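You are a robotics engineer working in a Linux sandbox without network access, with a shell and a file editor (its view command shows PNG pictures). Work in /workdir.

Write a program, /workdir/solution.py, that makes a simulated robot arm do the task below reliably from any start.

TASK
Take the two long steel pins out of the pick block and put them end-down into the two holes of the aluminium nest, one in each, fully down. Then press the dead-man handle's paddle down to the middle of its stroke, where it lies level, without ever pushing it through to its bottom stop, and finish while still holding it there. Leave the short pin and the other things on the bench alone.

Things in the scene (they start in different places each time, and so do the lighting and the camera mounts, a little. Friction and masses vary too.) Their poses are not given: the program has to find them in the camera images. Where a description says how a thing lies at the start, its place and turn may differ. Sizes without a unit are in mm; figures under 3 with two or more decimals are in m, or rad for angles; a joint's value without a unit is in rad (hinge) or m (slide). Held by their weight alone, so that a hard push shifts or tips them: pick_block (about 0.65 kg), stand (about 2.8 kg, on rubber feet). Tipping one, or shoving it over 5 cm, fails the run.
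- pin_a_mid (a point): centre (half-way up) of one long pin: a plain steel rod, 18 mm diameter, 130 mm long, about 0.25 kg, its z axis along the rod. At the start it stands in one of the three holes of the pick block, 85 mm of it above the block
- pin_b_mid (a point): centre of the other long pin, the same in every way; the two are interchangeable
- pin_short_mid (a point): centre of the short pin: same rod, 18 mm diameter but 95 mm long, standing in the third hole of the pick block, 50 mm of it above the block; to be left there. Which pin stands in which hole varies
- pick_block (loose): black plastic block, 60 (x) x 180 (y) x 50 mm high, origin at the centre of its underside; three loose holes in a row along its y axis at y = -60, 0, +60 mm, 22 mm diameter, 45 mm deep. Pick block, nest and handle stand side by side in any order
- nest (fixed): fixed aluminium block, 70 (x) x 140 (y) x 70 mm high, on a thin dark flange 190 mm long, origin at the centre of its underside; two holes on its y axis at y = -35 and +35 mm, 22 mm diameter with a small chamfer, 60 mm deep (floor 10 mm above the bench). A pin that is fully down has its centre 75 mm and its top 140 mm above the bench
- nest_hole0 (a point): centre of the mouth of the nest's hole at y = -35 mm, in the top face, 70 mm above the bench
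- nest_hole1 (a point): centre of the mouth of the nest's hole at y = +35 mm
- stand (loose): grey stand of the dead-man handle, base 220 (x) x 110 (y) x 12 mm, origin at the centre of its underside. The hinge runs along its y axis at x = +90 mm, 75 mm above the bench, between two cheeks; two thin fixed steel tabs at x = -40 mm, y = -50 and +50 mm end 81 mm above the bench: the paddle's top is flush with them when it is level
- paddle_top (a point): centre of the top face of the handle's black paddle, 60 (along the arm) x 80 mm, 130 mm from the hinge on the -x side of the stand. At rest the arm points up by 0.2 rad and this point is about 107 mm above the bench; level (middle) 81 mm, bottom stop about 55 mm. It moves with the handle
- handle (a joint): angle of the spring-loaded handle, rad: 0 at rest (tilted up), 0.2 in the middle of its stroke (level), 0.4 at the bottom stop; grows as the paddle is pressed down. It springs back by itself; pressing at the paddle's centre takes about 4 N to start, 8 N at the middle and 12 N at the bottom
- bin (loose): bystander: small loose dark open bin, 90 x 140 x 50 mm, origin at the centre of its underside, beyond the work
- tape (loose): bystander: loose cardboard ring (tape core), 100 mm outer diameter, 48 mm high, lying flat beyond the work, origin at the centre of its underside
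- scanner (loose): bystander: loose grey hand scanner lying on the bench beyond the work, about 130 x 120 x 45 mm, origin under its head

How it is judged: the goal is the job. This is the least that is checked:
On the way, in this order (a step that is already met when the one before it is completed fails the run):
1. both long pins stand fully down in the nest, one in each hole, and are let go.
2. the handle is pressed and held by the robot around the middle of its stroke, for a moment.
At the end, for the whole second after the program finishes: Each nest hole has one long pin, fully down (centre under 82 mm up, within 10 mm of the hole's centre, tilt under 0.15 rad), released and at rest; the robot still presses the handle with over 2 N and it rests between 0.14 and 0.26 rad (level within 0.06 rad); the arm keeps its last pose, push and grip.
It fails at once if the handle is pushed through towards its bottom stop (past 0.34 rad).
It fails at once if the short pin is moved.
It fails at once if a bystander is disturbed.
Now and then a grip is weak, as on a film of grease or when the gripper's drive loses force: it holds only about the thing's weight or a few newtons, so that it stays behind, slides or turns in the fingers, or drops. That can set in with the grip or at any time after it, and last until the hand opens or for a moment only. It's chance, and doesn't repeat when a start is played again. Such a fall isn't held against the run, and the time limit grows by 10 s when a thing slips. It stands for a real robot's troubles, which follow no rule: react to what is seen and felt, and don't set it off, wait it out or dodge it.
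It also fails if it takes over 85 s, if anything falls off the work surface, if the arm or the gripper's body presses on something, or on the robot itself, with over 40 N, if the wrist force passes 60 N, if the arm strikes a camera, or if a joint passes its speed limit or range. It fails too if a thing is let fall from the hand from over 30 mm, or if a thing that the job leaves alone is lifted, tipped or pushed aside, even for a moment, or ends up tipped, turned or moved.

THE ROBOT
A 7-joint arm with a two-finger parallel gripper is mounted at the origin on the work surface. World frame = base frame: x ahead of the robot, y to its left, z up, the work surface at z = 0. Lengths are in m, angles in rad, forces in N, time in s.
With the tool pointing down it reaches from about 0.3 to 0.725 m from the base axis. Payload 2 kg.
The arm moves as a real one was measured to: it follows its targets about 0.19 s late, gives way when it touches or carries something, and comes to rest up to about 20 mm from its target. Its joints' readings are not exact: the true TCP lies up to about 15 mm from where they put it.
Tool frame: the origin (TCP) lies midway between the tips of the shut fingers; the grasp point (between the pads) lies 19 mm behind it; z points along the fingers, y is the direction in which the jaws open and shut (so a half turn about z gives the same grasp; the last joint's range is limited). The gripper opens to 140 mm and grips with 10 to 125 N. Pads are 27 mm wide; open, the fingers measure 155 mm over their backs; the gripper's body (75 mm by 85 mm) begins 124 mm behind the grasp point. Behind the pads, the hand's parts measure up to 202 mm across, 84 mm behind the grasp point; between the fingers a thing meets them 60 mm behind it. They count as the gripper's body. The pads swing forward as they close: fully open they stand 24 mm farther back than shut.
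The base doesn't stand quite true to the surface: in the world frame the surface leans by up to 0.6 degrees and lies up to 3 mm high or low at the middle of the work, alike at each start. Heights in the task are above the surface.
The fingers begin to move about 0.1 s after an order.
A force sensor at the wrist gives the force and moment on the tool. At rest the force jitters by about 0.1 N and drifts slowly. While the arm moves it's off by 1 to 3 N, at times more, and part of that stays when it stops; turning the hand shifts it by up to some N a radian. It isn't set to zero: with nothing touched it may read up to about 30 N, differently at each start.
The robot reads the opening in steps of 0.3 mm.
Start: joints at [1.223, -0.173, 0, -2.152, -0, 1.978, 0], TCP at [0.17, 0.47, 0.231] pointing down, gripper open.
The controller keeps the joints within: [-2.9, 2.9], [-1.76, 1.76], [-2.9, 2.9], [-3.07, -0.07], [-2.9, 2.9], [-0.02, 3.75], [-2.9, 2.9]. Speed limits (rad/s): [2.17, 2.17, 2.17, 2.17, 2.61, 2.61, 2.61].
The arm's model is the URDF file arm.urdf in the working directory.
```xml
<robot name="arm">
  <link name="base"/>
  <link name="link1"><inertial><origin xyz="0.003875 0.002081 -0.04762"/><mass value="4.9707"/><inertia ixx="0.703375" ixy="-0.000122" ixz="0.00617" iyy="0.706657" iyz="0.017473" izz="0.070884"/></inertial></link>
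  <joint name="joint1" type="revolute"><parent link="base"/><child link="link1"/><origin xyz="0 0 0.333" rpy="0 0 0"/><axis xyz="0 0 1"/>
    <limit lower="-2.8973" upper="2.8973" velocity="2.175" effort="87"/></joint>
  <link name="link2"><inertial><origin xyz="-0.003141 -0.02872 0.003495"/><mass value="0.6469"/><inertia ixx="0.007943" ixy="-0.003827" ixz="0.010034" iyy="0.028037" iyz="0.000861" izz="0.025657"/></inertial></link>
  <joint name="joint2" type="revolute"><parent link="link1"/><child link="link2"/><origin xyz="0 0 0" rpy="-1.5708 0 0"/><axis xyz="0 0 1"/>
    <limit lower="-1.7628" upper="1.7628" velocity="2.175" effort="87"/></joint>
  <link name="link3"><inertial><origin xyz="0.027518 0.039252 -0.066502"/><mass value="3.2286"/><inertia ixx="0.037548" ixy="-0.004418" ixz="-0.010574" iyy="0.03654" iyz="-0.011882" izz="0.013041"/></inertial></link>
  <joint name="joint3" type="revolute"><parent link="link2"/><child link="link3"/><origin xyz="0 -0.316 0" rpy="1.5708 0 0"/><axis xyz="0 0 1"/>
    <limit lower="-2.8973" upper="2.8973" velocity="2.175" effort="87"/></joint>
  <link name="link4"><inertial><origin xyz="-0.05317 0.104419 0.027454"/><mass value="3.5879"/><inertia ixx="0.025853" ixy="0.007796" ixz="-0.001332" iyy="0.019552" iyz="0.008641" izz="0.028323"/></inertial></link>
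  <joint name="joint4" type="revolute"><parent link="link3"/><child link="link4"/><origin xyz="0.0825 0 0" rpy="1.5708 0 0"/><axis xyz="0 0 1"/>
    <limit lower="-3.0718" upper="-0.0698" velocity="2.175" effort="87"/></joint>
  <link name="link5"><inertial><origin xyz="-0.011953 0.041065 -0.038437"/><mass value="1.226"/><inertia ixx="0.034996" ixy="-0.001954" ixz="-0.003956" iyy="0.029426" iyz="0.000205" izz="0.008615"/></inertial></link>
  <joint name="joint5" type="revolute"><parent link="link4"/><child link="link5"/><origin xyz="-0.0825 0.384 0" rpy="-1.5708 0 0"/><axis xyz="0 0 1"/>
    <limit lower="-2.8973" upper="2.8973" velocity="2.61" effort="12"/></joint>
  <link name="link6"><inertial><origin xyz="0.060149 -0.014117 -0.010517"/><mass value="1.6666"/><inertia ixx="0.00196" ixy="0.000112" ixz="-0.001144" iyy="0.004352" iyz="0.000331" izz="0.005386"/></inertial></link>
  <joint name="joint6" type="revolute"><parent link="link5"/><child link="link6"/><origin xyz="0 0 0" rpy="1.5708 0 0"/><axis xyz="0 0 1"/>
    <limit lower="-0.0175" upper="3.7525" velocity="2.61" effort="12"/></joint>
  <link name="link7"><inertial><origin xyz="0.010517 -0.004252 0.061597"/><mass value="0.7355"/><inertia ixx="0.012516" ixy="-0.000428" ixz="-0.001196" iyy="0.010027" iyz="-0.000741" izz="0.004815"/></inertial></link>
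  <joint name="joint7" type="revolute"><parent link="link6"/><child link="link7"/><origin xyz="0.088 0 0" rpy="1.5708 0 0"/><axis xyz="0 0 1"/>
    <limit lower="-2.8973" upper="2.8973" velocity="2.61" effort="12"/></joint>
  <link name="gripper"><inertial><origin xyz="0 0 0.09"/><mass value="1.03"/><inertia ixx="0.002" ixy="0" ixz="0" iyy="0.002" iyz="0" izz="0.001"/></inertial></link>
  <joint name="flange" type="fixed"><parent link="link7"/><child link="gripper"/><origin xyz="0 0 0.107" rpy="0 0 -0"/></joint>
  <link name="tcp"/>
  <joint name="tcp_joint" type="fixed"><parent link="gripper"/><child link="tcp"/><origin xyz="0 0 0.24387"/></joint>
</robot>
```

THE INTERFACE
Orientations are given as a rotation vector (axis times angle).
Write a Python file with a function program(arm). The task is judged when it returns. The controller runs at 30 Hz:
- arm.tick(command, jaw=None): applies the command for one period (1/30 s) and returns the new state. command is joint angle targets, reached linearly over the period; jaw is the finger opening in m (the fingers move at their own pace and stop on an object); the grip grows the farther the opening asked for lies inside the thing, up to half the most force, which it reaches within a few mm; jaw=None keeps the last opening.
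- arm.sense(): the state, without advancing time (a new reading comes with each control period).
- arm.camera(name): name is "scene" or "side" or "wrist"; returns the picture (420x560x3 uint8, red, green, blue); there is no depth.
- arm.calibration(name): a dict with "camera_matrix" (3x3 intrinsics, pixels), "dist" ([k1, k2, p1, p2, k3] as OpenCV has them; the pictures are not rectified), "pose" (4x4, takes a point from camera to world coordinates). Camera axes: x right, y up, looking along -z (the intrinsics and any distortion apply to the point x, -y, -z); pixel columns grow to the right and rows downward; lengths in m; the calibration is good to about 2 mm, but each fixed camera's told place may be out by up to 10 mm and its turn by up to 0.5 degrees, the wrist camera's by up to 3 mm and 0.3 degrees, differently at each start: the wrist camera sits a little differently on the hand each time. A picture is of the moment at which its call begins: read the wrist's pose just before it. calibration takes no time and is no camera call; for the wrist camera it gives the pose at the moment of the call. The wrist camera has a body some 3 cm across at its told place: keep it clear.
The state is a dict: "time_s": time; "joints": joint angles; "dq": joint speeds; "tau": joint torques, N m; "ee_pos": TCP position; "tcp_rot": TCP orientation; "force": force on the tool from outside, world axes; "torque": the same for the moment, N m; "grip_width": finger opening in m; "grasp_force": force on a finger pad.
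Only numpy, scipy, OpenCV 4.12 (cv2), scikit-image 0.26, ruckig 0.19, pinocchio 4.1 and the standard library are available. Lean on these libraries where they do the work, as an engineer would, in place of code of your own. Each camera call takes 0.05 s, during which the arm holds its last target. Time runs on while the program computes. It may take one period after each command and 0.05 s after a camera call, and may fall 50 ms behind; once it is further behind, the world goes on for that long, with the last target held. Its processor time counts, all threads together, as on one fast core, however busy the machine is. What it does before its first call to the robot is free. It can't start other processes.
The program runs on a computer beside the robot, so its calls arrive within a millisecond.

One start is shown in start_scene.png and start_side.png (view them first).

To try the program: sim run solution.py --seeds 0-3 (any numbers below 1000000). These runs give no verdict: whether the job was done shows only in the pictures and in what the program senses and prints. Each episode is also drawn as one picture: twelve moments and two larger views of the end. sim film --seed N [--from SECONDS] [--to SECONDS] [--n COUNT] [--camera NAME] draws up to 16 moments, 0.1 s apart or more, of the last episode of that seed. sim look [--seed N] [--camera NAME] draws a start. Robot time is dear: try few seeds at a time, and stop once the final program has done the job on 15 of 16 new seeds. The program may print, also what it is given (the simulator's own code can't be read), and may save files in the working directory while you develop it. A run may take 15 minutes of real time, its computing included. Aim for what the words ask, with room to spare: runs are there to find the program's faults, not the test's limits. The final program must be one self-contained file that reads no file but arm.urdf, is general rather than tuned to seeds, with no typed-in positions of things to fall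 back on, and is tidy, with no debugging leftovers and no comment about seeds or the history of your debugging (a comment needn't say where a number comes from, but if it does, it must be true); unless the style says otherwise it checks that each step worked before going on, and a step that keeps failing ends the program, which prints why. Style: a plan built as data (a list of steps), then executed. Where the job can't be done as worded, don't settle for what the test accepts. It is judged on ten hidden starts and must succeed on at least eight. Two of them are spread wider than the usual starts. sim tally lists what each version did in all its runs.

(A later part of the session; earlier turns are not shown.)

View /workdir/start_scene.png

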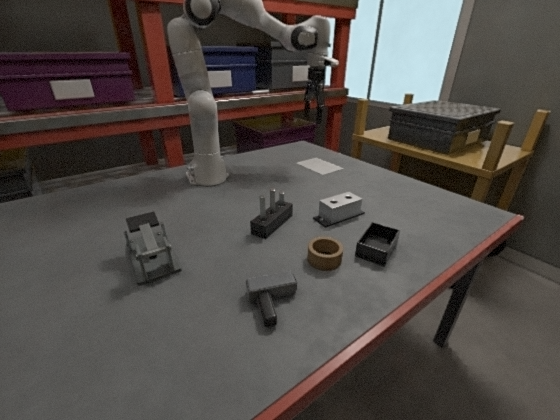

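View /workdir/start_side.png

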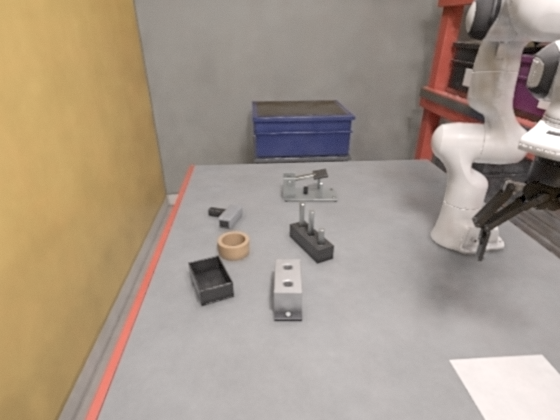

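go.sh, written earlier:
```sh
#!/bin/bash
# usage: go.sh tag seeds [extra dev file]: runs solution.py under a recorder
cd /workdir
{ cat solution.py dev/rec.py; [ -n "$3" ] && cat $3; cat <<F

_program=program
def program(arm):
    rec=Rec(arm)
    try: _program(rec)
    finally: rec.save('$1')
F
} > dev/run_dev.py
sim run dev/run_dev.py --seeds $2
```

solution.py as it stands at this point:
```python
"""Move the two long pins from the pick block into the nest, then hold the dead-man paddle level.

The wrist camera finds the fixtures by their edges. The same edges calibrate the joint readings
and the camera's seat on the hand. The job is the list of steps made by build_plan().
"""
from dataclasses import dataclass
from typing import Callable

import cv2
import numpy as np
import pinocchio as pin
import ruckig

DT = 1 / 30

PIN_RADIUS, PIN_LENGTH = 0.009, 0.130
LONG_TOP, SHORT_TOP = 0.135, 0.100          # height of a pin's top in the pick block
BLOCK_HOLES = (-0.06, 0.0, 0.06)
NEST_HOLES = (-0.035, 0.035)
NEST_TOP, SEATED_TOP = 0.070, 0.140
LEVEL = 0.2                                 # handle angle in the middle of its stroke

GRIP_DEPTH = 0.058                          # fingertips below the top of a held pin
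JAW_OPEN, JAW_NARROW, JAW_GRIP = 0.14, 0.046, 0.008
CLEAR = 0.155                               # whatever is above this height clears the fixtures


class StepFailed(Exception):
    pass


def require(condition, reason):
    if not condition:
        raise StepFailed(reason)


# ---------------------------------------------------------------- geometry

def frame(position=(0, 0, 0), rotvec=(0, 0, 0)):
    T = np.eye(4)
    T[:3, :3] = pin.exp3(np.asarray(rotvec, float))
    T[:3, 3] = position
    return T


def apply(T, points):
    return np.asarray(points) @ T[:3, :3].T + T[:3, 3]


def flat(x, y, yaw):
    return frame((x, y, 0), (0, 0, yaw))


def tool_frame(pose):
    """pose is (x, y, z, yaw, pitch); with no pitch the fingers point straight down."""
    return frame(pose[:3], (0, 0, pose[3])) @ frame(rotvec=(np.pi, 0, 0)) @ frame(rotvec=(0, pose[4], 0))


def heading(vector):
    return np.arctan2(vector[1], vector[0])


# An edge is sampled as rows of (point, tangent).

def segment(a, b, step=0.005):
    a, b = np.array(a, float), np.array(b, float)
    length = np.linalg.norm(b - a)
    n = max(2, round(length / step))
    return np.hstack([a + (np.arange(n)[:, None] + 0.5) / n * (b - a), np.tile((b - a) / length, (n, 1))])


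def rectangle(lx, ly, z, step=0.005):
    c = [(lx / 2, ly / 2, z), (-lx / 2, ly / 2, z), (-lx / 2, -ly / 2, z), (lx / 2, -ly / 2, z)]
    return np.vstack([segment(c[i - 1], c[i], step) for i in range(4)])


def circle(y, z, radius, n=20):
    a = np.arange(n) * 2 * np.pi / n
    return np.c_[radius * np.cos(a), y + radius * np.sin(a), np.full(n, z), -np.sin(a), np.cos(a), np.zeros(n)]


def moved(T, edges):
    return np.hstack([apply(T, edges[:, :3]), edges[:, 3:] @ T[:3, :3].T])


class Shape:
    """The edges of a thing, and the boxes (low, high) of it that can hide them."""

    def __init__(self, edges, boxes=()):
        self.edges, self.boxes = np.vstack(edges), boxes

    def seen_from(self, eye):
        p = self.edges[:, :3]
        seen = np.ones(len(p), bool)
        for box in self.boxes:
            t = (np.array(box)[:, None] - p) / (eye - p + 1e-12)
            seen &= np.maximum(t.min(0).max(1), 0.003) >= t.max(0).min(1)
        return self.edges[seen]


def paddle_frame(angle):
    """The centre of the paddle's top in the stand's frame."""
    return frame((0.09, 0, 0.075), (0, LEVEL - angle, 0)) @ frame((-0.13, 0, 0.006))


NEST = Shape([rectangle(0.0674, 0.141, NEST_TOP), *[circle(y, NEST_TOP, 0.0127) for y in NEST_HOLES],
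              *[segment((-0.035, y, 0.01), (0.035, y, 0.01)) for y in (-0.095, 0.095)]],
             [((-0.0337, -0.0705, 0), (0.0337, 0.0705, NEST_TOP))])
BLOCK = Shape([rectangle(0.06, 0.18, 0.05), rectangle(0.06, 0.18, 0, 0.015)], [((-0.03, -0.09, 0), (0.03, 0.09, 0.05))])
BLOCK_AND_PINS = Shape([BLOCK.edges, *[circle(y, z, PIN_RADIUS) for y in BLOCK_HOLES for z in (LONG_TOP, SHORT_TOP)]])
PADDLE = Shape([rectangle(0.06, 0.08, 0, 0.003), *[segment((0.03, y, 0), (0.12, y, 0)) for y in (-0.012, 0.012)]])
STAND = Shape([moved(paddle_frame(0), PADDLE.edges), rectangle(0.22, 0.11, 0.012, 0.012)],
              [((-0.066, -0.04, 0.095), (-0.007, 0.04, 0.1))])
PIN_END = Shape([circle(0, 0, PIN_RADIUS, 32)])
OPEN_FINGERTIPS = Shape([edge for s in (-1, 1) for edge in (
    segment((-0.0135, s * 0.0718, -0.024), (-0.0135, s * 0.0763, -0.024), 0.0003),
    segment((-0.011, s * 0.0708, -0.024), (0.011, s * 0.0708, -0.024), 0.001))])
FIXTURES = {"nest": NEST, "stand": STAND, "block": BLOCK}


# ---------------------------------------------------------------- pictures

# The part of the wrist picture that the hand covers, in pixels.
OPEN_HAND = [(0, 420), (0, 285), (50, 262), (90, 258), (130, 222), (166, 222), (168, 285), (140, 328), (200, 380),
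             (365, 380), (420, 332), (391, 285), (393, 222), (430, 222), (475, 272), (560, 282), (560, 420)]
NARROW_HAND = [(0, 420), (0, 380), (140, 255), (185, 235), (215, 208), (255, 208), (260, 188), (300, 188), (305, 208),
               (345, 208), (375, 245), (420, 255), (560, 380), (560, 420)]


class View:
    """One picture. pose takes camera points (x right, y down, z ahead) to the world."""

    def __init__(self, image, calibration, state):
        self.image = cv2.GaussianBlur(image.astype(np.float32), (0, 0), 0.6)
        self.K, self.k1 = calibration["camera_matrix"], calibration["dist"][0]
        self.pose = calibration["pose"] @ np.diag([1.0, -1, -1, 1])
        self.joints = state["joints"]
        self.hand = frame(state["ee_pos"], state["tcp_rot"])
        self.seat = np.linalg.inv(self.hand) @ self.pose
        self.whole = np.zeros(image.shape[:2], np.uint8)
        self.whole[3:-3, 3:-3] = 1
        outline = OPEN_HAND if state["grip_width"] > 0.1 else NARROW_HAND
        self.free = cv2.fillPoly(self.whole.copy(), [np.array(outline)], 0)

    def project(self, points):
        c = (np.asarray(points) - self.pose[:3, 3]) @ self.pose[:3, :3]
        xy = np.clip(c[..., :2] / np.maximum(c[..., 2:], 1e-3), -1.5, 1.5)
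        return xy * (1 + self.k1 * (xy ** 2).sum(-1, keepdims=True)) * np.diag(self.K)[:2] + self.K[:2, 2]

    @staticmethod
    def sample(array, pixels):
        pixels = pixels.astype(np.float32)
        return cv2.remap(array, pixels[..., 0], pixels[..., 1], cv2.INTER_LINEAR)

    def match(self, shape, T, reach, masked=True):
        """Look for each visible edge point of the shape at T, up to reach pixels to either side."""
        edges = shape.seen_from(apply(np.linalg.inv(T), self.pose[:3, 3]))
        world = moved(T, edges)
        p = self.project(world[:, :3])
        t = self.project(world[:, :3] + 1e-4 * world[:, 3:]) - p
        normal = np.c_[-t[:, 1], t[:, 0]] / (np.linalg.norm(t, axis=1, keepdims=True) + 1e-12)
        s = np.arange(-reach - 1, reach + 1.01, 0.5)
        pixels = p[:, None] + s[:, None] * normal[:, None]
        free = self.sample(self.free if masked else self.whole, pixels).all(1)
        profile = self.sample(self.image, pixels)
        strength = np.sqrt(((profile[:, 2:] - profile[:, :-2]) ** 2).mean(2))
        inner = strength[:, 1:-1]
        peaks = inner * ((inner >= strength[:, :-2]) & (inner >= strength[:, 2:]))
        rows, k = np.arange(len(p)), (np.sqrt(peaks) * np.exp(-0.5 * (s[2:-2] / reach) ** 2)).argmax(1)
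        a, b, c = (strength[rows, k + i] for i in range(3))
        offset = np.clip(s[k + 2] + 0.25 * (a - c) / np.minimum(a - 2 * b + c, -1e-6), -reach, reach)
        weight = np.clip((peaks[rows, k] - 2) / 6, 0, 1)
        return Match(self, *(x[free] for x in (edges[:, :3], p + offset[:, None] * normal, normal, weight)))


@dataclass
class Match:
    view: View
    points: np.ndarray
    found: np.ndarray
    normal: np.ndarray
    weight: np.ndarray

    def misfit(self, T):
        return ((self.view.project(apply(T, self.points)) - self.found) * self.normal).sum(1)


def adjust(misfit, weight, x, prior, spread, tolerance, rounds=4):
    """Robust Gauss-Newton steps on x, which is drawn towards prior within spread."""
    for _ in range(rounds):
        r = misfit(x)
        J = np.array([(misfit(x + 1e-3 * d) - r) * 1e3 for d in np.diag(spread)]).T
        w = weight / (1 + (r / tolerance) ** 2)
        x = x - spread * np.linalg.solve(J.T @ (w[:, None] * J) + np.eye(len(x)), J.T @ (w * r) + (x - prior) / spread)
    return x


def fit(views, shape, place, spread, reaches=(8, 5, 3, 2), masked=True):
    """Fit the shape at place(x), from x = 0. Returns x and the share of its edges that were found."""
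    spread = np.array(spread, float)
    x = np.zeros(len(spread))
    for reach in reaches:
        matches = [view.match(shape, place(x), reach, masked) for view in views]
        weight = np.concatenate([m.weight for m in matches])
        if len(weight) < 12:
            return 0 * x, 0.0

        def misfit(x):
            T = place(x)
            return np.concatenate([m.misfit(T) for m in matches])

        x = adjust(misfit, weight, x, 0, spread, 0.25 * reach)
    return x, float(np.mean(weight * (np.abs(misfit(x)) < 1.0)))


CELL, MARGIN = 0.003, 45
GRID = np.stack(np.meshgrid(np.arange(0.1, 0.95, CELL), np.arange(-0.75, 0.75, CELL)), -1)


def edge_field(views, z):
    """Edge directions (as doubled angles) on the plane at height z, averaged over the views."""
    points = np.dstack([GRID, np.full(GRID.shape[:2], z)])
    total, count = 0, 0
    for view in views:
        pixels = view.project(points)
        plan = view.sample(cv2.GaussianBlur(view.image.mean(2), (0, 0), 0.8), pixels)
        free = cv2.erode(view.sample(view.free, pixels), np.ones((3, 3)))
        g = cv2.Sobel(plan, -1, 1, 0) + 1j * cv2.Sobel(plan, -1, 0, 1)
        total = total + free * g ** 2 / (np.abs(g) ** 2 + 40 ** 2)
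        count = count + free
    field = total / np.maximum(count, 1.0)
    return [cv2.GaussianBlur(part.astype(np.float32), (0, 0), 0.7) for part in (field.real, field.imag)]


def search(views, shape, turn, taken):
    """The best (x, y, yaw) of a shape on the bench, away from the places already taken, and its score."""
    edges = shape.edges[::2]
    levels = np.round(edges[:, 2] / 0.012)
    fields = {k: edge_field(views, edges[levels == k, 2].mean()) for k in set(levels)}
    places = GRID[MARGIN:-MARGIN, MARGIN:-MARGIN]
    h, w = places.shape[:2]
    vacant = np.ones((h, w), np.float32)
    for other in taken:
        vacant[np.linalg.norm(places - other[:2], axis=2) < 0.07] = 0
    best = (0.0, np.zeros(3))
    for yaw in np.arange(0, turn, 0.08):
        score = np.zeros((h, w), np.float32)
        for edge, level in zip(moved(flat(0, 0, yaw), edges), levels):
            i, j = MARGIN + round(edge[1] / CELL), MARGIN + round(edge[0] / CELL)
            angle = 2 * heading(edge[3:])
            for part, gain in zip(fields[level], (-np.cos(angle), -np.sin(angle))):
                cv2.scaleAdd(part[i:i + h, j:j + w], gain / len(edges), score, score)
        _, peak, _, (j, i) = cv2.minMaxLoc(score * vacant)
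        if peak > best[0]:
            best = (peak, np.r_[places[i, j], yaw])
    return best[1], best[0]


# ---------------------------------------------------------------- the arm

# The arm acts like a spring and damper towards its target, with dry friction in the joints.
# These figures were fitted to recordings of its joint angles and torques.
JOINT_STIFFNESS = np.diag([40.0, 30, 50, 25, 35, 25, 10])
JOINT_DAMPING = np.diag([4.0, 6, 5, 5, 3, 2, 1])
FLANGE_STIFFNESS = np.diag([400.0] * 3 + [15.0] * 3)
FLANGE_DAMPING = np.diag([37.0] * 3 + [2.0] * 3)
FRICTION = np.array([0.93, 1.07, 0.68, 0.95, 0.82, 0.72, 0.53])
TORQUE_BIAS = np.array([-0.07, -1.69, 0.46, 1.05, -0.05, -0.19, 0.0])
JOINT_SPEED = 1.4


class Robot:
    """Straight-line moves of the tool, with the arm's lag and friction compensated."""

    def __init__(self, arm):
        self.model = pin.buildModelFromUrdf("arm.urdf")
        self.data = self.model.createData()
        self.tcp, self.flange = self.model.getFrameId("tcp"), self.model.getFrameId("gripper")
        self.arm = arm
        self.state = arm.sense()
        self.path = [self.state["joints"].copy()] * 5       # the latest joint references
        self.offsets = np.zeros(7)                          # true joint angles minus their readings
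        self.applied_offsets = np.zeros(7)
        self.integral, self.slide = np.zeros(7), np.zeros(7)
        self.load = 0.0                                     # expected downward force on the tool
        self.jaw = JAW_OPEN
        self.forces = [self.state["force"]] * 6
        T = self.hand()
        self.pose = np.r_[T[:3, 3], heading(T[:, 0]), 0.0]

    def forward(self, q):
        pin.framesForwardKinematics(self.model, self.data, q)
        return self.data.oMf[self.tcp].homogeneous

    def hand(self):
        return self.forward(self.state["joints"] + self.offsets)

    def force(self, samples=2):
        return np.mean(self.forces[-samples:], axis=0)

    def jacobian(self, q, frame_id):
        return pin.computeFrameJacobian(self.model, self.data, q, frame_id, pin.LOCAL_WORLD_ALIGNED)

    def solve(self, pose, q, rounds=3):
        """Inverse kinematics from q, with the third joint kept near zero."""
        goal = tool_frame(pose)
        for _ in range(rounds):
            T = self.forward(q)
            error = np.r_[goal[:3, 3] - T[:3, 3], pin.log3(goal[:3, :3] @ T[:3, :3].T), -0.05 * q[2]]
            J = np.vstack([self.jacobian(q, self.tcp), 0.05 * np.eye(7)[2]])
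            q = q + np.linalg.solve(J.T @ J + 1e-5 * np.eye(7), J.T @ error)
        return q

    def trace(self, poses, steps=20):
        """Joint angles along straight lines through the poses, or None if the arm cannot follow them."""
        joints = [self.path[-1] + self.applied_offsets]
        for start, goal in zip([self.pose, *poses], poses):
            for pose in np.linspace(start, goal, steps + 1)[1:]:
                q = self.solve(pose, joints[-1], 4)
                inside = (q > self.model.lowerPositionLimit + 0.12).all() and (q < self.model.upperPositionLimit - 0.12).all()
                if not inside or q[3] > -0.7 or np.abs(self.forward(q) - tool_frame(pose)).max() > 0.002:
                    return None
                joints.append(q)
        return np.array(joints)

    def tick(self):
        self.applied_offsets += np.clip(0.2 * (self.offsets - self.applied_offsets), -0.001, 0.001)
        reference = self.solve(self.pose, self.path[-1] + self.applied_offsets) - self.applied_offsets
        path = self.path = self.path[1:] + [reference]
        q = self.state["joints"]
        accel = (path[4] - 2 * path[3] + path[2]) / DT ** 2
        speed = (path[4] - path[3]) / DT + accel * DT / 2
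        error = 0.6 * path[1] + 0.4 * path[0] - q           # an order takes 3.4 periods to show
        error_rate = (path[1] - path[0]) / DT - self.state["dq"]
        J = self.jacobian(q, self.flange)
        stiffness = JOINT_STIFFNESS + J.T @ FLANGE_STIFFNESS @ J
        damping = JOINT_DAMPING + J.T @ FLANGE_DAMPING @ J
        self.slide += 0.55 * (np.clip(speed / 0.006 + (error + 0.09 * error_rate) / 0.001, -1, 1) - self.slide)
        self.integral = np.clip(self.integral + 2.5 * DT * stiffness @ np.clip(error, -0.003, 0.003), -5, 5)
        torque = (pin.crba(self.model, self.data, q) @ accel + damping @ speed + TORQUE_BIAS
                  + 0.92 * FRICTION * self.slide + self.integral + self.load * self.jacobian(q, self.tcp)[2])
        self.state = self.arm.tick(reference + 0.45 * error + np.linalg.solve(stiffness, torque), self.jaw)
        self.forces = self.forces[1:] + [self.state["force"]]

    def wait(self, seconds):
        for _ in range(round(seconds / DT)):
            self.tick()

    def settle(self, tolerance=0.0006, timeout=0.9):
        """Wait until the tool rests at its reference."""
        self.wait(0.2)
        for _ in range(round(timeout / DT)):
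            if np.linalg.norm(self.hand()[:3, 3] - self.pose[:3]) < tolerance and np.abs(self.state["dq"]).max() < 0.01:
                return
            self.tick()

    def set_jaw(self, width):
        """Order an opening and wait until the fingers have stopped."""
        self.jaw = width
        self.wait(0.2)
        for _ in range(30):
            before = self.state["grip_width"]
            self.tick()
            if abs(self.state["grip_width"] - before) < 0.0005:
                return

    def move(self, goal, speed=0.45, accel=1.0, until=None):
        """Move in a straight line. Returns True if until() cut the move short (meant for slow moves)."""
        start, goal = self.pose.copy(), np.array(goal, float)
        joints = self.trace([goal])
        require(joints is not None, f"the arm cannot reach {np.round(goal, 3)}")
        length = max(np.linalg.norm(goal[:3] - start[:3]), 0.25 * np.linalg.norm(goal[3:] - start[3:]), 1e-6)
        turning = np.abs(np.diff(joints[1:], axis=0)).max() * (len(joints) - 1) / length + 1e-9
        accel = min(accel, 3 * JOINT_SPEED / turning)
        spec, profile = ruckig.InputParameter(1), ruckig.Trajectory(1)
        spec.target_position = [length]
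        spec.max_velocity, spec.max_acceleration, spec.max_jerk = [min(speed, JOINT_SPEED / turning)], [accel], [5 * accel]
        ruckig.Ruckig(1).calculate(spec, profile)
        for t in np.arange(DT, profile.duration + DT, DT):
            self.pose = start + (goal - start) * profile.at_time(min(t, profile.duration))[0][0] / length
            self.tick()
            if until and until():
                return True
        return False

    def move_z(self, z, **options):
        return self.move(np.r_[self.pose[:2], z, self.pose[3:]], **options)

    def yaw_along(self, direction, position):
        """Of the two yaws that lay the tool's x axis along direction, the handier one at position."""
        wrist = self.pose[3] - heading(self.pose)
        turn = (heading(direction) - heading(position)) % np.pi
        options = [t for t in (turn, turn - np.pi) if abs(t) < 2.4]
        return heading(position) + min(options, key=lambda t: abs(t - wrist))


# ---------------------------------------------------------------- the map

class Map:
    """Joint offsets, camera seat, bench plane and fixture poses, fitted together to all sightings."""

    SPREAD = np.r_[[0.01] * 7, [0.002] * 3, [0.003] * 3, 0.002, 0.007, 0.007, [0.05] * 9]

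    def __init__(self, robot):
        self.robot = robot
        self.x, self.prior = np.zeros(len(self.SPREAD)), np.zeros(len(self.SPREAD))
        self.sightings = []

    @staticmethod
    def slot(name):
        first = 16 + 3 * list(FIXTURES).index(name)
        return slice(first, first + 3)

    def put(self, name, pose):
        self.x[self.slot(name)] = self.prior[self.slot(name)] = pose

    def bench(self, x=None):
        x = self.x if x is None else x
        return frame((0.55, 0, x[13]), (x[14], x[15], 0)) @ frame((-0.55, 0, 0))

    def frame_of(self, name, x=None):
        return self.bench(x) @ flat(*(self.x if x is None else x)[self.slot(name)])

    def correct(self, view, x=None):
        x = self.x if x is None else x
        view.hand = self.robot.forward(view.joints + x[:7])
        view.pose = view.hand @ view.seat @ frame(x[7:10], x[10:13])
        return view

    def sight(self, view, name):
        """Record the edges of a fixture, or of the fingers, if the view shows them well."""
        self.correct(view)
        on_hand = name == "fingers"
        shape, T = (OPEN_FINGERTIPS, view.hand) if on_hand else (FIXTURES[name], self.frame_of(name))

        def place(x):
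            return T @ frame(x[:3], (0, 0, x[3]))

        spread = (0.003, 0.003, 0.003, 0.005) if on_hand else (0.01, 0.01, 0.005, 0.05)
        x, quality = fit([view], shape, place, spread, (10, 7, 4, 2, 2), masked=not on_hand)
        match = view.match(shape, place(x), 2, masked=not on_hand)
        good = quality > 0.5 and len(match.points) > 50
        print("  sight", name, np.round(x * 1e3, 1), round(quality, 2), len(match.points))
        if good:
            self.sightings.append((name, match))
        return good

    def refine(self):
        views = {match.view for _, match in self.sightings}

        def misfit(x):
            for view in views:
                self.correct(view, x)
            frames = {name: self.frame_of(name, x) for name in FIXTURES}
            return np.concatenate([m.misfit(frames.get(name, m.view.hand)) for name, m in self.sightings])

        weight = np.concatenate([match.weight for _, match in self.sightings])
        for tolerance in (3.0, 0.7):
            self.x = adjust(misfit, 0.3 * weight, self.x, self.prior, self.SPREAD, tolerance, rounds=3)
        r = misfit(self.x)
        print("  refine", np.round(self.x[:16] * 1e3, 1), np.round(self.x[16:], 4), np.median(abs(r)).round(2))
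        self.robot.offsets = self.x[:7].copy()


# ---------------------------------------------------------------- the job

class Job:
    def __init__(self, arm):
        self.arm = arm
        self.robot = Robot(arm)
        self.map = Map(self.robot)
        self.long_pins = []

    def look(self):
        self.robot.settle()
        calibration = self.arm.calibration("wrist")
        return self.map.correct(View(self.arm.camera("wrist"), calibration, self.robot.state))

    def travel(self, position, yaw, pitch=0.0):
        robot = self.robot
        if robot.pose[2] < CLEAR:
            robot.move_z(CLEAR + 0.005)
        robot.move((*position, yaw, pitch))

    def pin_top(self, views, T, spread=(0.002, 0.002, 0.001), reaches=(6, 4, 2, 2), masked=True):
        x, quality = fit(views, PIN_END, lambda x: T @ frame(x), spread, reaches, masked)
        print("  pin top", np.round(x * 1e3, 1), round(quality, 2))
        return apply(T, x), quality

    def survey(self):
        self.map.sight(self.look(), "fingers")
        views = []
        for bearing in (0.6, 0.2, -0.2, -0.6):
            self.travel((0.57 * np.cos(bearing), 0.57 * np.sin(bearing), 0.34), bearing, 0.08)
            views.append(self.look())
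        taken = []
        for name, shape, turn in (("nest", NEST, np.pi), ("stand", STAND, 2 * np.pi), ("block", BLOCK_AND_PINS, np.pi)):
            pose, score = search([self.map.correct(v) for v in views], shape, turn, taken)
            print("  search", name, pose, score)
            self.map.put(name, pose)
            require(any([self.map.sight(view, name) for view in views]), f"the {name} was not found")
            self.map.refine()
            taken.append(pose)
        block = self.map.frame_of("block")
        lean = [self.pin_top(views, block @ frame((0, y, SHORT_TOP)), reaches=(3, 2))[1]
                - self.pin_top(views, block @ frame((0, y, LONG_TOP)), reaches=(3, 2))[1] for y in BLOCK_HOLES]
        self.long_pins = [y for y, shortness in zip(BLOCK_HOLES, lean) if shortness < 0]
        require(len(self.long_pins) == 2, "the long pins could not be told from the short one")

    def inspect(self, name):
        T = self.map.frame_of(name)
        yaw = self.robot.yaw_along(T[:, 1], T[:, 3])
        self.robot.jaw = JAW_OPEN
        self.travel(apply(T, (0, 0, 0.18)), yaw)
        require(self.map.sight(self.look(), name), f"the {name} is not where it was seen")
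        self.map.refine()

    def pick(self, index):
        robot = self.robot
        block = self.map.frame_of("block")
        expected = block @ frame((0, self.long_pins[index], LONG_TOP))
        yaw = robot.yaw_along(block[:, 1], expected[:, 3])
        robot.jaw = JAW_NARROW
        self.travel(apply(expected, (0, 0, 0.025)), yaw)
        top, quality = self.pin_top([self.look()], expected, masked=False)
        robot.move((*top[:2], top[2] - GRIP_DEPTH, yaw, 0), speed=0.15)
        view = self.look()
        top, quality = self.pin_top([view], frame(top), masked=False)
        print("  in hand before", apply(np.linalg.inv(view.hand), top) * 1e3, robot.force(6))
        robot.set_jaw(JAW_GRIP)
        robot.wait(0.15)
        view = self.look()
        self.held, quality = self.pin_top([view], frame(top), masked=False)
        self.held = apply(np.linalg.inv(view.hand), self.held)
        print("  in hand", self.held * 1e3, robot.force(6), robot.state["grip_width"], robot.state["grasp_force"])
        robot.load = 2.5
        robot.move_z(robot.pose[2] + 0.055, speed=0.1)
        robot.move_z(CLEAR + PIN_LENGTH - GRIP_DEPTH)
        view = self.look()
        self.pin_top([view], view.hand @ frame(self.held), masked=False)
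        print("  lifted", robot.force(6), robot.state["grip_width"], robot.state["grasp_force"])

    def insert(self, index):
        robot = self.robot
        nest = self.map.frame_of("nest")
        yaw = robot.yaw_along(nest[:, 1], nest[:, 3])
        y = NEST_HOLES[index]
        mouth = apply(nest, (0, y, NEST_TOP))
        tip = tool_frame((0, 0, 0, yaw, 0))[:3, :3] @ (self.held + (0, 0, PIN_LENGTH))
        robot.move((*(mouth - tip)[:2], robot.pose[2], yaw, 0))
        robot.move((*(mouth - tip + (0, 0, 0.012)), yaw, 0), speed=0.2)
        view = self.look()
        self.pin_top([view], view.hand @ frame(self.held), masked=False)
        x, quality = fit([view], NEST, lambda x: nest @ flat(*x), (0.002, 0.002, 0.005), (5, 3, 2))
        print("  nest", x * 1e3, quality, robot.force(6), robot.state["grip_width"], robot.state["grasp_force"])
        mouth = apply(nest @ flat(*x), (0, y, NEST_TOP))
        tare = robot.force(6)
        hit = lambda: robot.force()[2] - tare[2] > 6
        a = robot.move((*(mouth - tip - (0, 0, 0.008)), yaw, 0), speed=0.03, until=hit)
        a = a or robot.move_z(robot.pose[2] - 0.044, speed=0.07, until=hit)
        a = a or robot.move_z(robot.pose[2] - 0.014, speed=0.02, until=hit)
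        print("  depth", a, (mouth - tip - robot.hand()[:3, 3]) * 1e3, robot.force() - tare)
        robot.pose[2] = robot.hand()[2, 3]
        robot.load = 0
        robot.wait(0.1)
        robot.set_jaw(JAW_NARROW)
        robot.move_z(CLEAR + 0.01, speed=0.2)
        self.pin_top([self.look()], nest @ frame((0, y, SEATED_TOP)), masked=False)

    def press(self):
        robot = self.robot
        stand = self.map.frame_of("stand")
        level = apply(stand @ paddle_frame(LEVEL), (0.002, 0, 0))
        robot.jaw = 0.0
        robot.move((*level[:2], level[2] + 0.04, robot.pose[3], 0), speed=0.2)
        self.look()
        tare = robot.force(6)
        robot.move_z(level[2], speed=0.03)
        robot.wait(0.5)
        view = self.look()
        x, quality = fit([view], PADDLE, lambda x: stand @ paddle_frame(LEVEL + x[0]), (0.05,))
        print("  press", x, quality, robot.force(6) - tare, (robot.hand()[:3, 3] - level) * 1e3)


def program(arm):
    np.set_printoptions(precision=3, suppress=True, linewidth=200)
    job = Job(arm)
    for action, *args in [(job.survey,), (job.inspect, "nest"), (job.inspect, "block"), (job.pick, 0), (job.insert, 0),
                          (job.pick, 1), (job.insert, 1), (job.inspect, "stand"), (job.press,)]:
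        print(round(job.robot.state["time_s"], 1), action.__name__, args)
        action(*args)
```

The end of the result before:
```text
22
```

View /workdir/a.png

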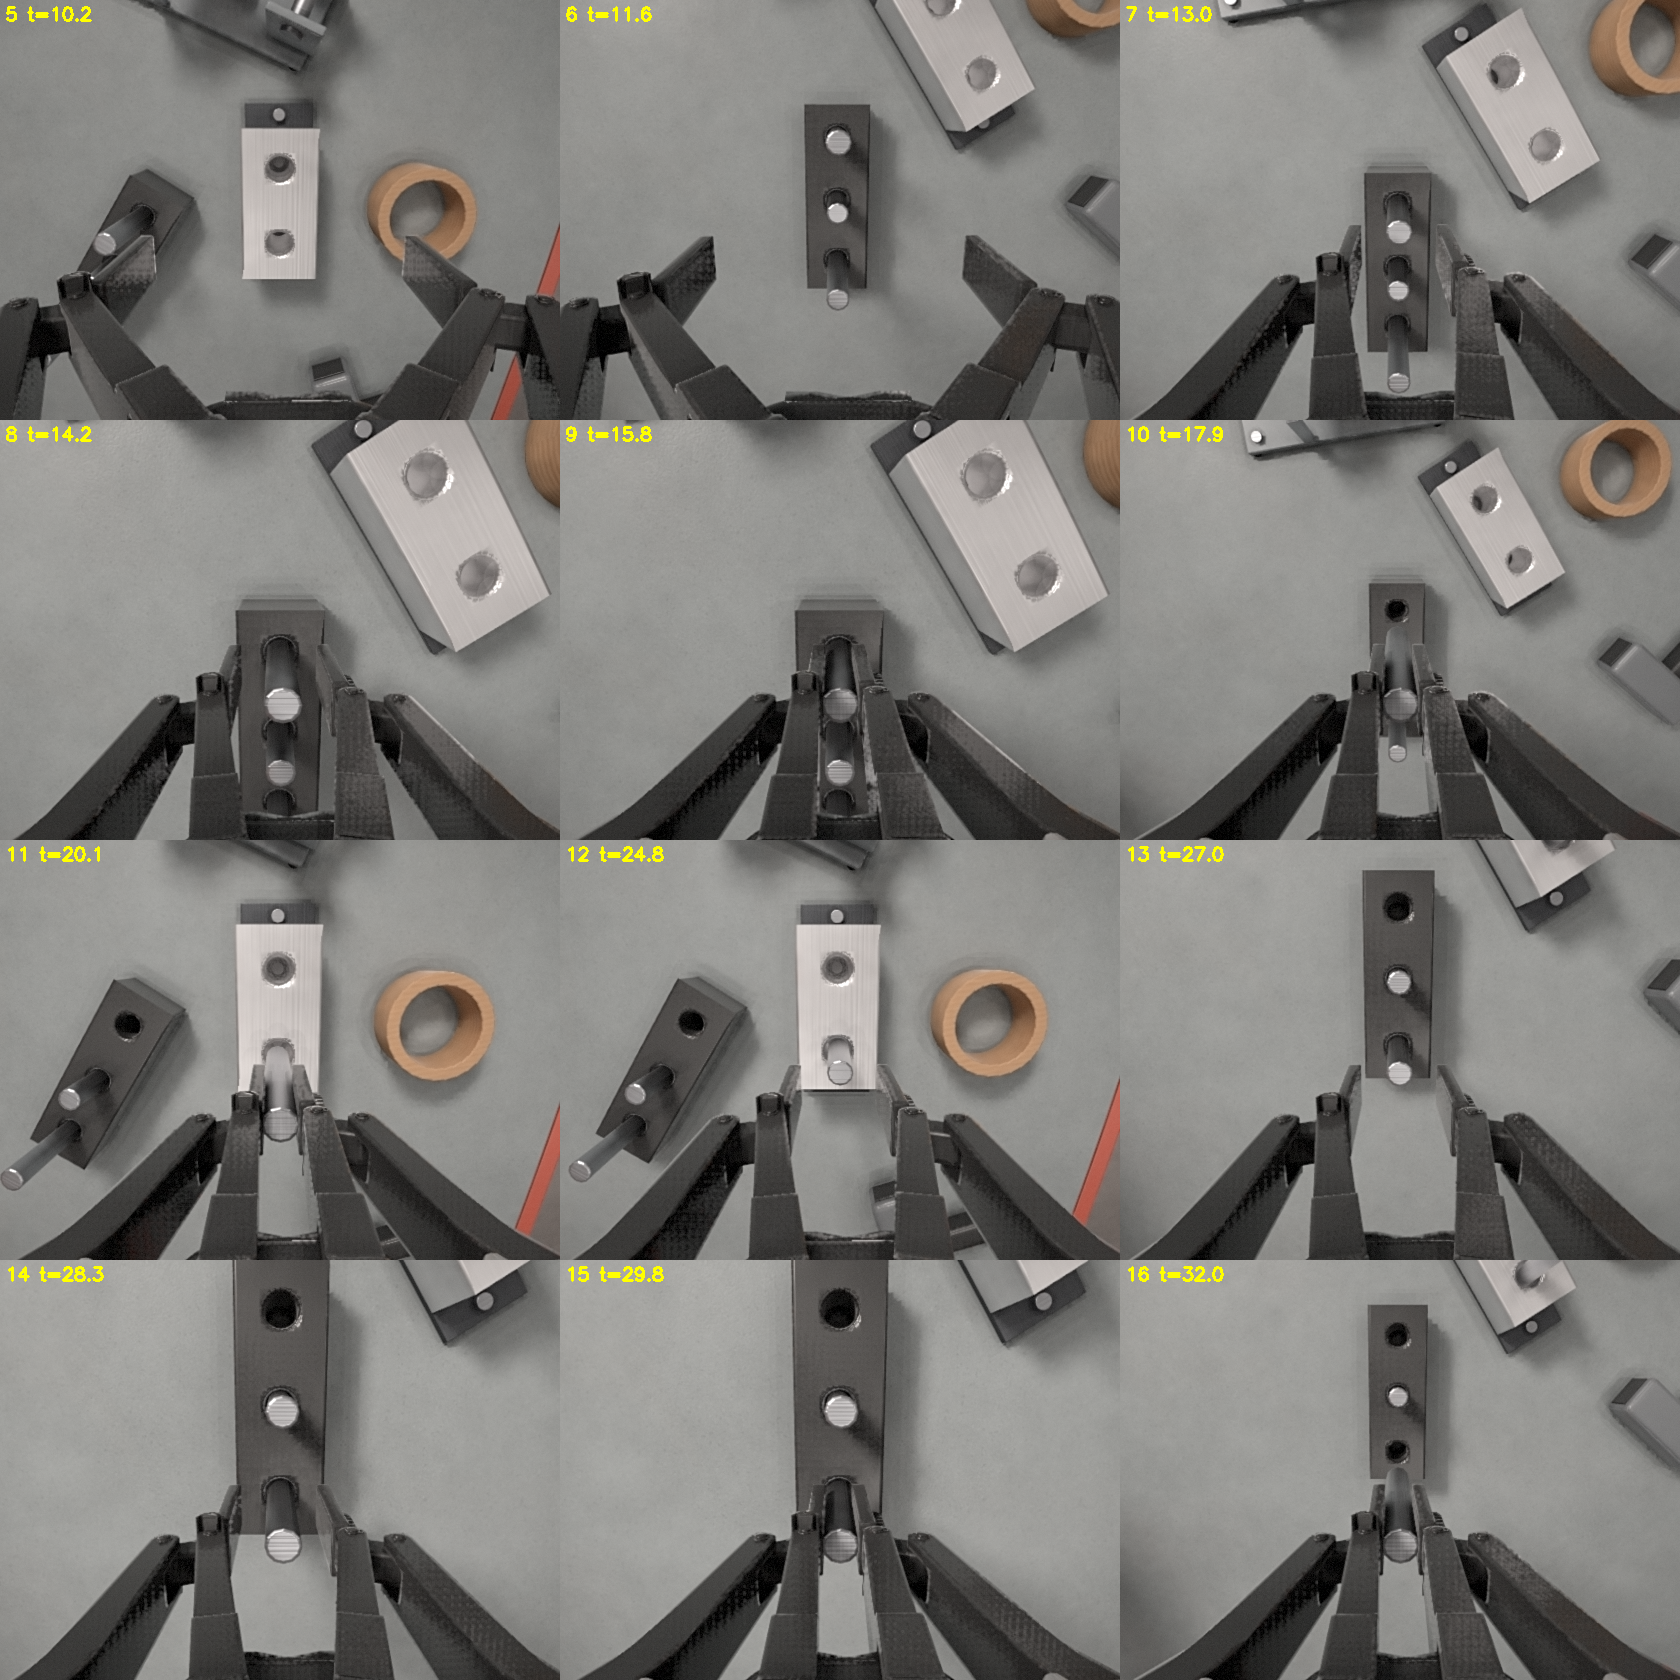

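```bash
cd /workdir; cat > dev/t6.py <<'E'
import sys;sys.path.insert(0,'.');sys.path.insert(0,'dev')
import solution as S,pickle,io,contextlib
from solution import *
np.set_printoptions(precision=2,suppress=True,linewidth=200)
class Fake:
    def __init__(s,st):s.st=st
    def sense(s):return s.st
def replay(fn):
    log,sh=pickle.load(open(fn,'rb'));job=Job(Fake(sh[0][1]));V=[View(x[3],x[2],x[1]) for x in sh];it=iter(V)
    job.look=lambda:job.map.correct(next(it));job.travel=lambda *a,**k:None
    with contextlib.redirect_stdout(io.StringIO()):
        job.survey();job.inspect('nest');job.inspect('block')
    return job,V,sh,log
if __name__=='__main__':
 ims=[]
 for fn in ('data/r1_3.895.pkl','data/r1_1.154.pkl'):
    job,V,sh,log=replay(fn);m=job.map;V=[m.correct(v) for v in V]
    def grp(name,T,edges,dirs,views,boxes=()):
        x,q=fit(views,Shape([edges],boxes),lambda x:T@frame(x@np.array(dirs)),[.003]*len(dirs),(3,2,2));print(name,x*1e3,round(q,2))
    T=m.frame_of('block');vs=V[1:8]
    for s in (1,-1):
        grp('block side',T,segment((s*.03,-.09,.05),(s*.03,.09,.05)),[(s,0,0),(0,0,1)],vs)
        grp('block end',T,segment((-.03,s*.09,.05),(.03,s*.09,.05),.002),[(0,s,0),(0,0,1)],vs)
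    T=m.frame_of('stand');P=T@paddle_frame(0);vs=V[1:5]+[V[19]]
    for s in (1,-1):
        grp('pad side',P,segment((-.03,s*.04,0),(.03,s*.04,0),.002),[(0,s,0),(0,0,1)],vs)
        grp('pad end',P,segment((s*.03,-.04,0),(s*.03,.04,0),.002),[(s,0,0)],vs)
        grp('lever',P,segment((.03,s*.012,0),(.12,s*.012,0),.002),[(0,s,0),(0,0,1)],vs)
        grp('base side',T,segment((-.11,s*.055,.012),(.04,s*.055,.012)),[(0,s,0),(0,0,1)],vs)
    grp('base end',T,segment((-.11,-.055,.012),(-.11,.055,.012)),[(-1,0,0)],vs)
    B=m.frame_of('block')@frame((0,job.long_pins[0],LONG_TOP))
    for i in (6,7,8,9,10,11):
        v=V[i];T=B if i<10 else v.hand@frame((0.0005,0,-.0573));row=[]
        for r in (.0075,.008,.0083,.0086,.009,.0093):
            x,q=fit([v],Shape([circle(0,0,r,32)]),lambda x:T@frame(x),(.002,.002,.001),(6,4,2,2),False);row.append((round(q,2),*(x[:2]*1e3).round(1).tolist()))
        print(i,row)
        c=v.project(T[:3,3]).astype(int);ims.append(cv2.resize(sh[i][3][c[1]-28:c[1]+28,c[0]-28:c[0]+28,::-1],None,fx=5,fy=5,interpolation=cv2.INTER_CUBIC))
 cv2.imwrite('a.png',np.vstack([np.hstack(ims[:6]),np.hstack(ims[6:])]))
E
python dev/t6.py
```

View /workdir/a.png

```text
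block side [0.37 1.28] 0.97
block end [0.2  0.51] 0.64
block side [0.05 1.61] 0.96
block end [0.31 1.08] 0.74
pad side [ 0.07 -0.57] 0.98
pad end [0.24] 0.64
lever [0.72 2.96] 0.9
base side [ 0.51 -0.19] 0.62
pad side [ 0.63 -3.46] 0.97
pad end [-0.26] 0.74
lever [0.35 0.71] 1.0
base side [-0.86  0.06] 0.72
base end [-0.67] 0.94
6 [(0.49, 0.6, -1.1), (0.69, -0.2, -0.9), (0.97, -0.6, -0.8), (0.97, -0.7, -0.8), (0.72, -0.6, -0.4), (0.56, -0.4, 0.1)]
7 [(0.72, -1.1, 0.0), (1.0, -0.7, -0.5), (0.91, -0.5, -0.4), (0.75, -0.3, -0.2), (0.44, -0.0, 0.5), (0.41, 0.1, 0.8)]
8 [(0.81, -1.4, 0.6), (0.88, -1.1, -0.1), (0.84, -1.0, 0.1), (0.72, -1.2, 0.3), (0.83, -1.0, 1.0), (0.63, -0.6, 1.2)]
9 [(0.81, -0.5, 0.5), (0.84, -0.2, -0.0), (0.81, -0.2, 0.1), (0.49, -0.1, 0.5), (0.75, -0.6, 0.9), (0.53, -0.5, 1.2)]
10 [(0.94, -0.1, -0.0), (0.84, -0.8, 0.2), (0.75, -0.6, 0.1), (0.59, -0.3, 0.3), (0.47, 0.3, 0.8), (0.63, 0.4, 0.3)]
11 [(0.81, -0.1, -0.0), (0.86, -0.1, -0.2), (0.59, 0.4, 0.5), (0.62, 0.1, 0.5), (0.69, 0.1, 0.8), (0.57, 0.4, 0.9)]
block side [ 0.37 -0.29] 0.86
block end [0.13 1.92] 0.9
block side [0.19 0.11] 0.93
block end [-0.13  1.2 ] 0.55
pad side [ 0.19 -0.33] 0.98
pad end [0.32] 0.63
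lever [-0.08  3.01] 1.0
base side [-0.03 -1.12] 0.29
pad side [-1.03 -7.12] 0.98
pad end [-1.09] 0.95
lever [ 0.16 -0.26] 1.0
base side [-1.43 -1.36] 0.89
base end [-0.31] 0.97
6 [(0.81, 0.8, 0.4), (0.97, 0.6, 0.6), (0.78, 0.3, 0.4), (0.89, -0.2, 0.3), (0.87, -0.1, -0.2), (0.57, -0.3, -0.4)]
7 [(0.81, 0.9, 0.0), (1.0, 0.8, 0.7), (0.97, 0.8, 0.7), (0.78, 0.4, 0.5), (0.56, -0.1, -0.0), (0.54, -0.2, -0.4)]
8 [(0.91, 1.0, 0.2), (0.97, 1.0, 0.9), (0.88, 0.6, 0.8), (0.88, 0.5, 0.4), (0.84, 0.9, -0.1), (0.81, 1.0, -0.2)]
9 [(0.84, 0.4, 0.3), (0.81, -0.1, 0.9), (0.81, -0.4, 0.5), (0.77, -0.7, 0.4), (0.72, -0.8, -0.1), (0.66, -1.0, -0.2)]
10 [(0.9, -0.7, -0.1), (0.56, -0.4, 0.9), (0.69, -0.7, 0.7), (0.78, -0.7, 0.9), (0.72, -0.3, 0.5), (0.62, -0.1, 0.7)]
11 [(0.55, 1.3, 0.1), (0.4, -0.1, 0.8), (0.62, -0.3, 0.8), (0.75, -0.1, 0.5), (0.68, -0.1, 0.5), (0.67, -0.1, 0.6)]
```

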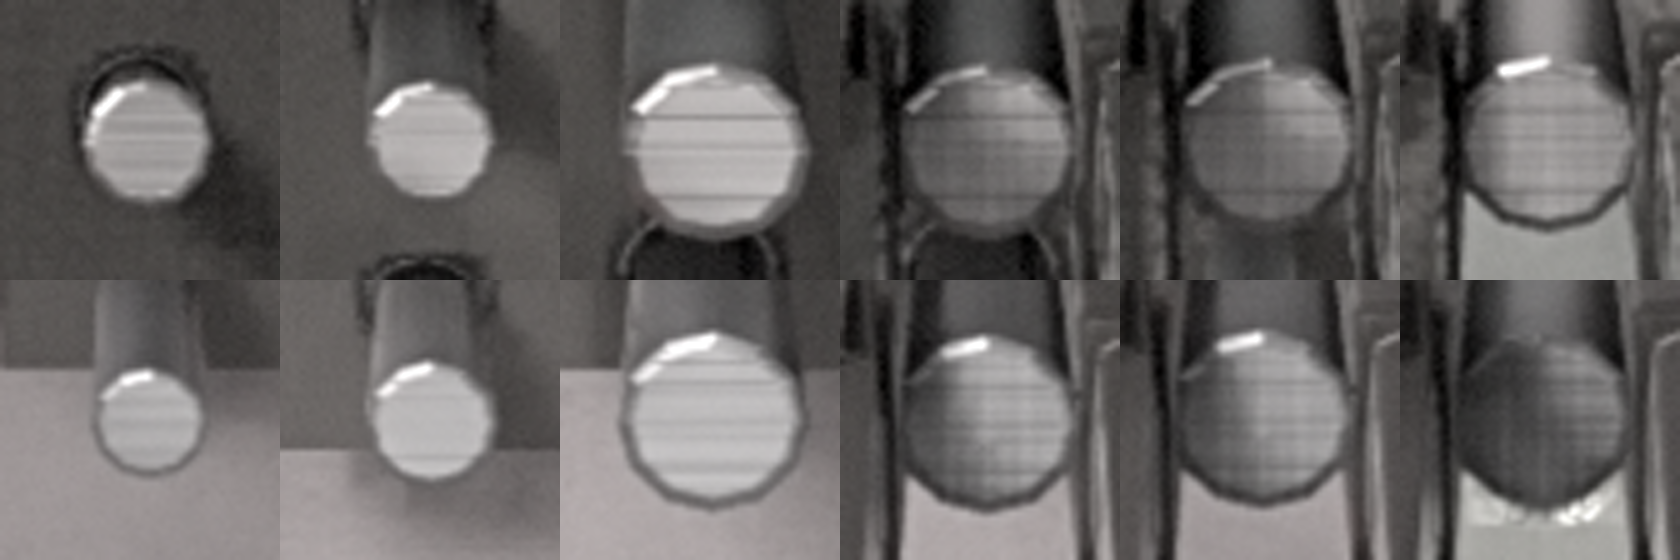

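```bash
cd /workdir; python - <<'E'
s=open('solution.py').read()
s=s.replace("PIN_END = Shape([circle(0, 0, PIN_RADIUS, 32)])","PIN_END = Shape([circle(0, 0, 0.0082, 32)])")
s=s.replace("circle(y, z, PIN_RADIUS) for","circle(y, z, 0.0082) for")
s=s.replace("segment((0.03, y, 0), (0.12, y, 0)) for y in (-0.012, 0.012)","segment((0.03, y, 0.0015), (0.12, y, 0.0015)) for y in (-0.0123, 0.0123)")
s=s.replace('''        print("  sight", name, np.round(x * 1e3, 1), round(quality, 2), len(match.points))\n''','')
s=s.replace('''        print("  refine", np.round(self.x[:16] * 1e3, 1), np.round(self.x[16:], 4), np.median(abs(r)).round(2))\n''','')
s=s.replace('''        robot.move_z(level[2], speed=0.03)
''','''        def lean():
            depth = level[2] + 0.026 - robot.pose[2]
            robot.load = -np.clip(depth / 0.003, 0, 1) * (4 + 4 * depth / 0.026)
        robot.move_z(level[2], speed=0.03, until=lean)
''')
s=s.replace("(0.002, 0, 0))","(-0.002, 0, 0))")
s=s.replace('''        mouth = apply(nest @ flat(*x), (0, y, NEST_TOP))
''','''        mouth = apply(nest @ flat(*x), (0, y, NEST_TOP))
        if robot.state["grip_width"] < 0.014:
            robot.load = 0
            robot.jaw = JAW_OPEN
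            robot.move_z(0.25)
            for bearing in (0.6, 0.2, -0.2, -0.6):
                self.travel((0.57 * np.cos(bearing), 0.57 * np.sin(bearing), 0.34), bearing, 0.08)
                self.look()
            raise StepFailed("LOST")
''')
open('solution.py','w').write(s)
E
dev/go.sh r2 6-13 > r2.txt; grep -E "^seed|peaks|search|lifted|depth|press \[|saved|Error|Fail" r2.txt
```

```text
seed 6: ran (52.93 s, 1.26 s of it while the program computed)
  peaks (forces smoothed over 0.04 s; joint_speed as a share of its limit): {'wrist_N': 11.03, 'joint_speed': 0.54}
      search nest [0.469 0.321 3.04 ] 0.5568506121635437
      search stand [ 0.532 -0.012  0.24 ] 0.5048907995223999
      search block [ 0.604 -0.201  2.88 ] 0.3561403155326843
      lifted [-4.119 10.282 -0.839] 0.016403 60.89228184663092
      depth False [-0.494 -0.416 60.503] [-1.121 -0.39   5.357]
      lifted [-4.211 10.189 -0.929] 0.016403 60.86764644831419
      depth False [-0.265 -0.339 60.909] [-0.867 -0.324  5.406]
    47.2 press []
      press [0.023] 0.7169811129570007 [-4.841 -3.629  8.386] [-4.338 -0.761 -0.984]
    saved data/r2_3.994.pkl
seed 7: ran (51.41 s, 1.31 s of it while the program computed)
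  peaks (forces smoothed over 0.04 s; joint_speed as a share of its limit): {'wrist_N': 15.16, 'joint_speed': 0.55}
      search nest [0.526 0.021 0.24 ] 0.5203789472579956
      search stand [0.487 0.315 5.84 ] 0.4936208426952362
      search block [ 0.568 -0.213  2.72 ] 0.32373127341270447
      lifted [-0.38 -8.26 -2.15] 0.016403 60.96865199971944
      depth False [-0.825 -0.077 60.348] [-1.186  0.116  5.706]
      lifted [-0.352 -8.24  -1.18 ] 0.016403 60.92490857121675
      depth True [-0.512 -0.229 60.154] [-1.418  0.02   6.162]
    45.0 press []
      press [0.034] 0.7735849022865295 [-6.278  2.386  8.509] [-3.17   0.435 -0.59 ]
    saved data/r2_2.107.pkl
seed 8: stopped at 43.43 s: the program stopped with an error, or used up its computing time (43.43 s, 1.29 s of it while the program computed)
  peaks (forces smoothed over 0.04 s; joint_speed as a share of its limit): {'wrist_N': 10.23, 'joint_speed': 0.53}
        raise StepFailed("LOST")
    program.StepFailed: LOST
      search nest [ 0.451 -0.297  3.04 ] 0.6739485263824463
      search stand [ 0.526 -0.009  6.16 ] 0.43663814663887024
      search block [0.478 0.3   0.4  ] 0.39264097809791565
      lifted [1.067 5.878 3.217] 0.016403 60.94599968811963
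      depth True [-0.645  0.338 59.191] [-1.119  0.357  6.116]
      lifted [1.252 5.871 6.392] 0.008027000000000001 0.0
    saved data/r2_0.134.pkl
seed 9: stopped at 29.27 s: the program stopped with an error, or used up its computing time (29.27 s, 1.31 s of it while the program computed)
  peaks (forces smoothed over 0.04 s; joint_speed as a share of its limit): {'wrist_N': 2.93, 'joint_speed': 0.55}
        raise StepFailed("LOST")
    program.StepFailed: LOST
      search nest [ 0.562 -0.033  0.24 ] 0.5443375110626221
      search stand [0.478 0.303 5.76 ] 0.5029844045639038
      search block [ 0.442 -0.351  0.08 ] 0.4190630614757538
      lifted [-7.004 -2.639 -5.638] 0.008027000000000001 0.0
    saved data/r2_3.949.pkl
seed 10: ran (47.31 s, 1.34 s of it while the program computed)
  peaks (forces smoothed over 0.04 s; joint_speed as a share of its limit): {'wrist_N': 12.28, 'joint_speed': 0.54}
      search nest [0.466 0.03  0.24 ] 0.5055994987487793
      search stand [0.517 0.279 5.92 ] 0.483063280582428
      search block [ 0.502 -0.255  2.96 ] 0.37360405921936035
      lifted [ 4.58  12.568  5.25 ] 0.016403 60.97476918474058
      depth True [-0.065  0.065 60.566] [-1.193 -0.16   7.021]
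      lifted [ 4.74  12.638  4.815] 0.016403 61.03333091548848
      depth True [-0.063 -0.229 59.791] [-2.019  0.096  8.188]
    41.5 press []
      press [0.056] 0.8113207817077637 [-7.259  4.149  8.688] [-3.687  0.563 -0.569]
    saved data/r2_2.501.pkl
seed 11: ran (51.69 s, 1.26 s of it while the program computed)
  peaks (forces smoothed over 0.04 s; joint_speed as a share of its limit): {'wrist_N': 15.88, 'joint_speed': 0.54}
      search nest [ 0.442 -0.189  2.88 ] 0.6421927213668823
      search stand [0.484 0.075 6.   ] 0.49991703033447266
      search block [0.592 0.312 2.64 ] 0.38988712430000305
      lifted [-6.154  3.625 -7.462] 0.016403 60.7123991071262
      depth False [-1.492  0.386 60.186] [-0.916  0.358  5.775]
      lifted [-6.053  3.607 -6.305] 0.016403 60.79036932438612
      depth True [-0.021 -0.027 59.913] [-1.707  1.036  6.505]
    46.0 press []
      press [0.027] 0.8799999952316284 [-5.503  4.199  8.659] [-3.961  0.396 -1.104]
    saved data/r2_5.900.pkl
seed 12: ran (49.08 s, 1.38 s of it while the program computed)
  peaks (forces smoothed over 0.04 s; joint_speed as a share of its limit): {'wrist_N': 11.53, 'joint_speed': 0.5}
      search nest [ 0.526 -0.015  2.88 ] 0.6275959014892578
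      search stand [0.448 0.234 0.32 ] 0.5116719603538513
      search block [ 0.601 -0.222  0.   ] 0.36681661009788513
      lifted [ 3.068  9.67  -4.802] 0.016403 60.793327062983735
      depth True [ 0.004  0.024 59.939] [-2.144  0.226  8.768]
      lifted [ 3.028  9.524 -4.687] 0.016403 60.90999361127615
      depth True [-1.245  0.125 59.433] [-1.172  0.094  6.177]
    43.4 press []
      press [0.053] 0.7818182110786438 [-5.517 -0.377  8.467] [-3.937 -1.702 -1.115]
    saved data/r2_3.004.pkl
seed 13: ran (46.66 s, 1.29 s of it while the program computed)
  peaks (forces smoothed over 0.04 s; joint_speed as a share of its limit): {'wrist_N': 12.61, 'joint_speed': 0.52}
      search nest [ 0.61  -0.084  2.8  ] 0.6499335765838623
      search stand [0.487 0.3   0.4  ] 0.502956211566925
      search block [ 0.454 -0.213  0.   ] 0.5155155062675476
      lifted [-1.502 16.627  3.   ] 0.016403 60.85031704831792
      depth True [-0.221  0.174 -0.322] [-1.13   0.374  6.011]
      lifted [-1.695 16.573  1.632] 0.016403 60.93778702059353
      depth True [-0.674 -0.056 58.824] [-1.213  0.321  6.283]
    40.9 press []
      press [0.021] 0.7358490824699402 [-5.156 -1.512  8.685] [-3.925 -2.069 -1.19 ]
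    saved data/r2_1.829.pkl
seed 6 drawn, picture: /workdir/pics/film_21_6.png
seed 7 drawn, picture: /workdir/pics/film_21_7.png
seed 8 drawn, picture: /workdir/pics/film_21_8.png
seed 9 drawn, picture: /workdir/pics/film_21_9.png
seed 10 drawn, picture: /workdir/pics/film_21_10.png
seed 11 drawn, picture: /workdir/pics/film_21_11.png
seed 12 drawn, picture: /workdir/pics/film_21_12.png
seed 13 drawn, picture: /workdir/pics/film_21_13.png
```

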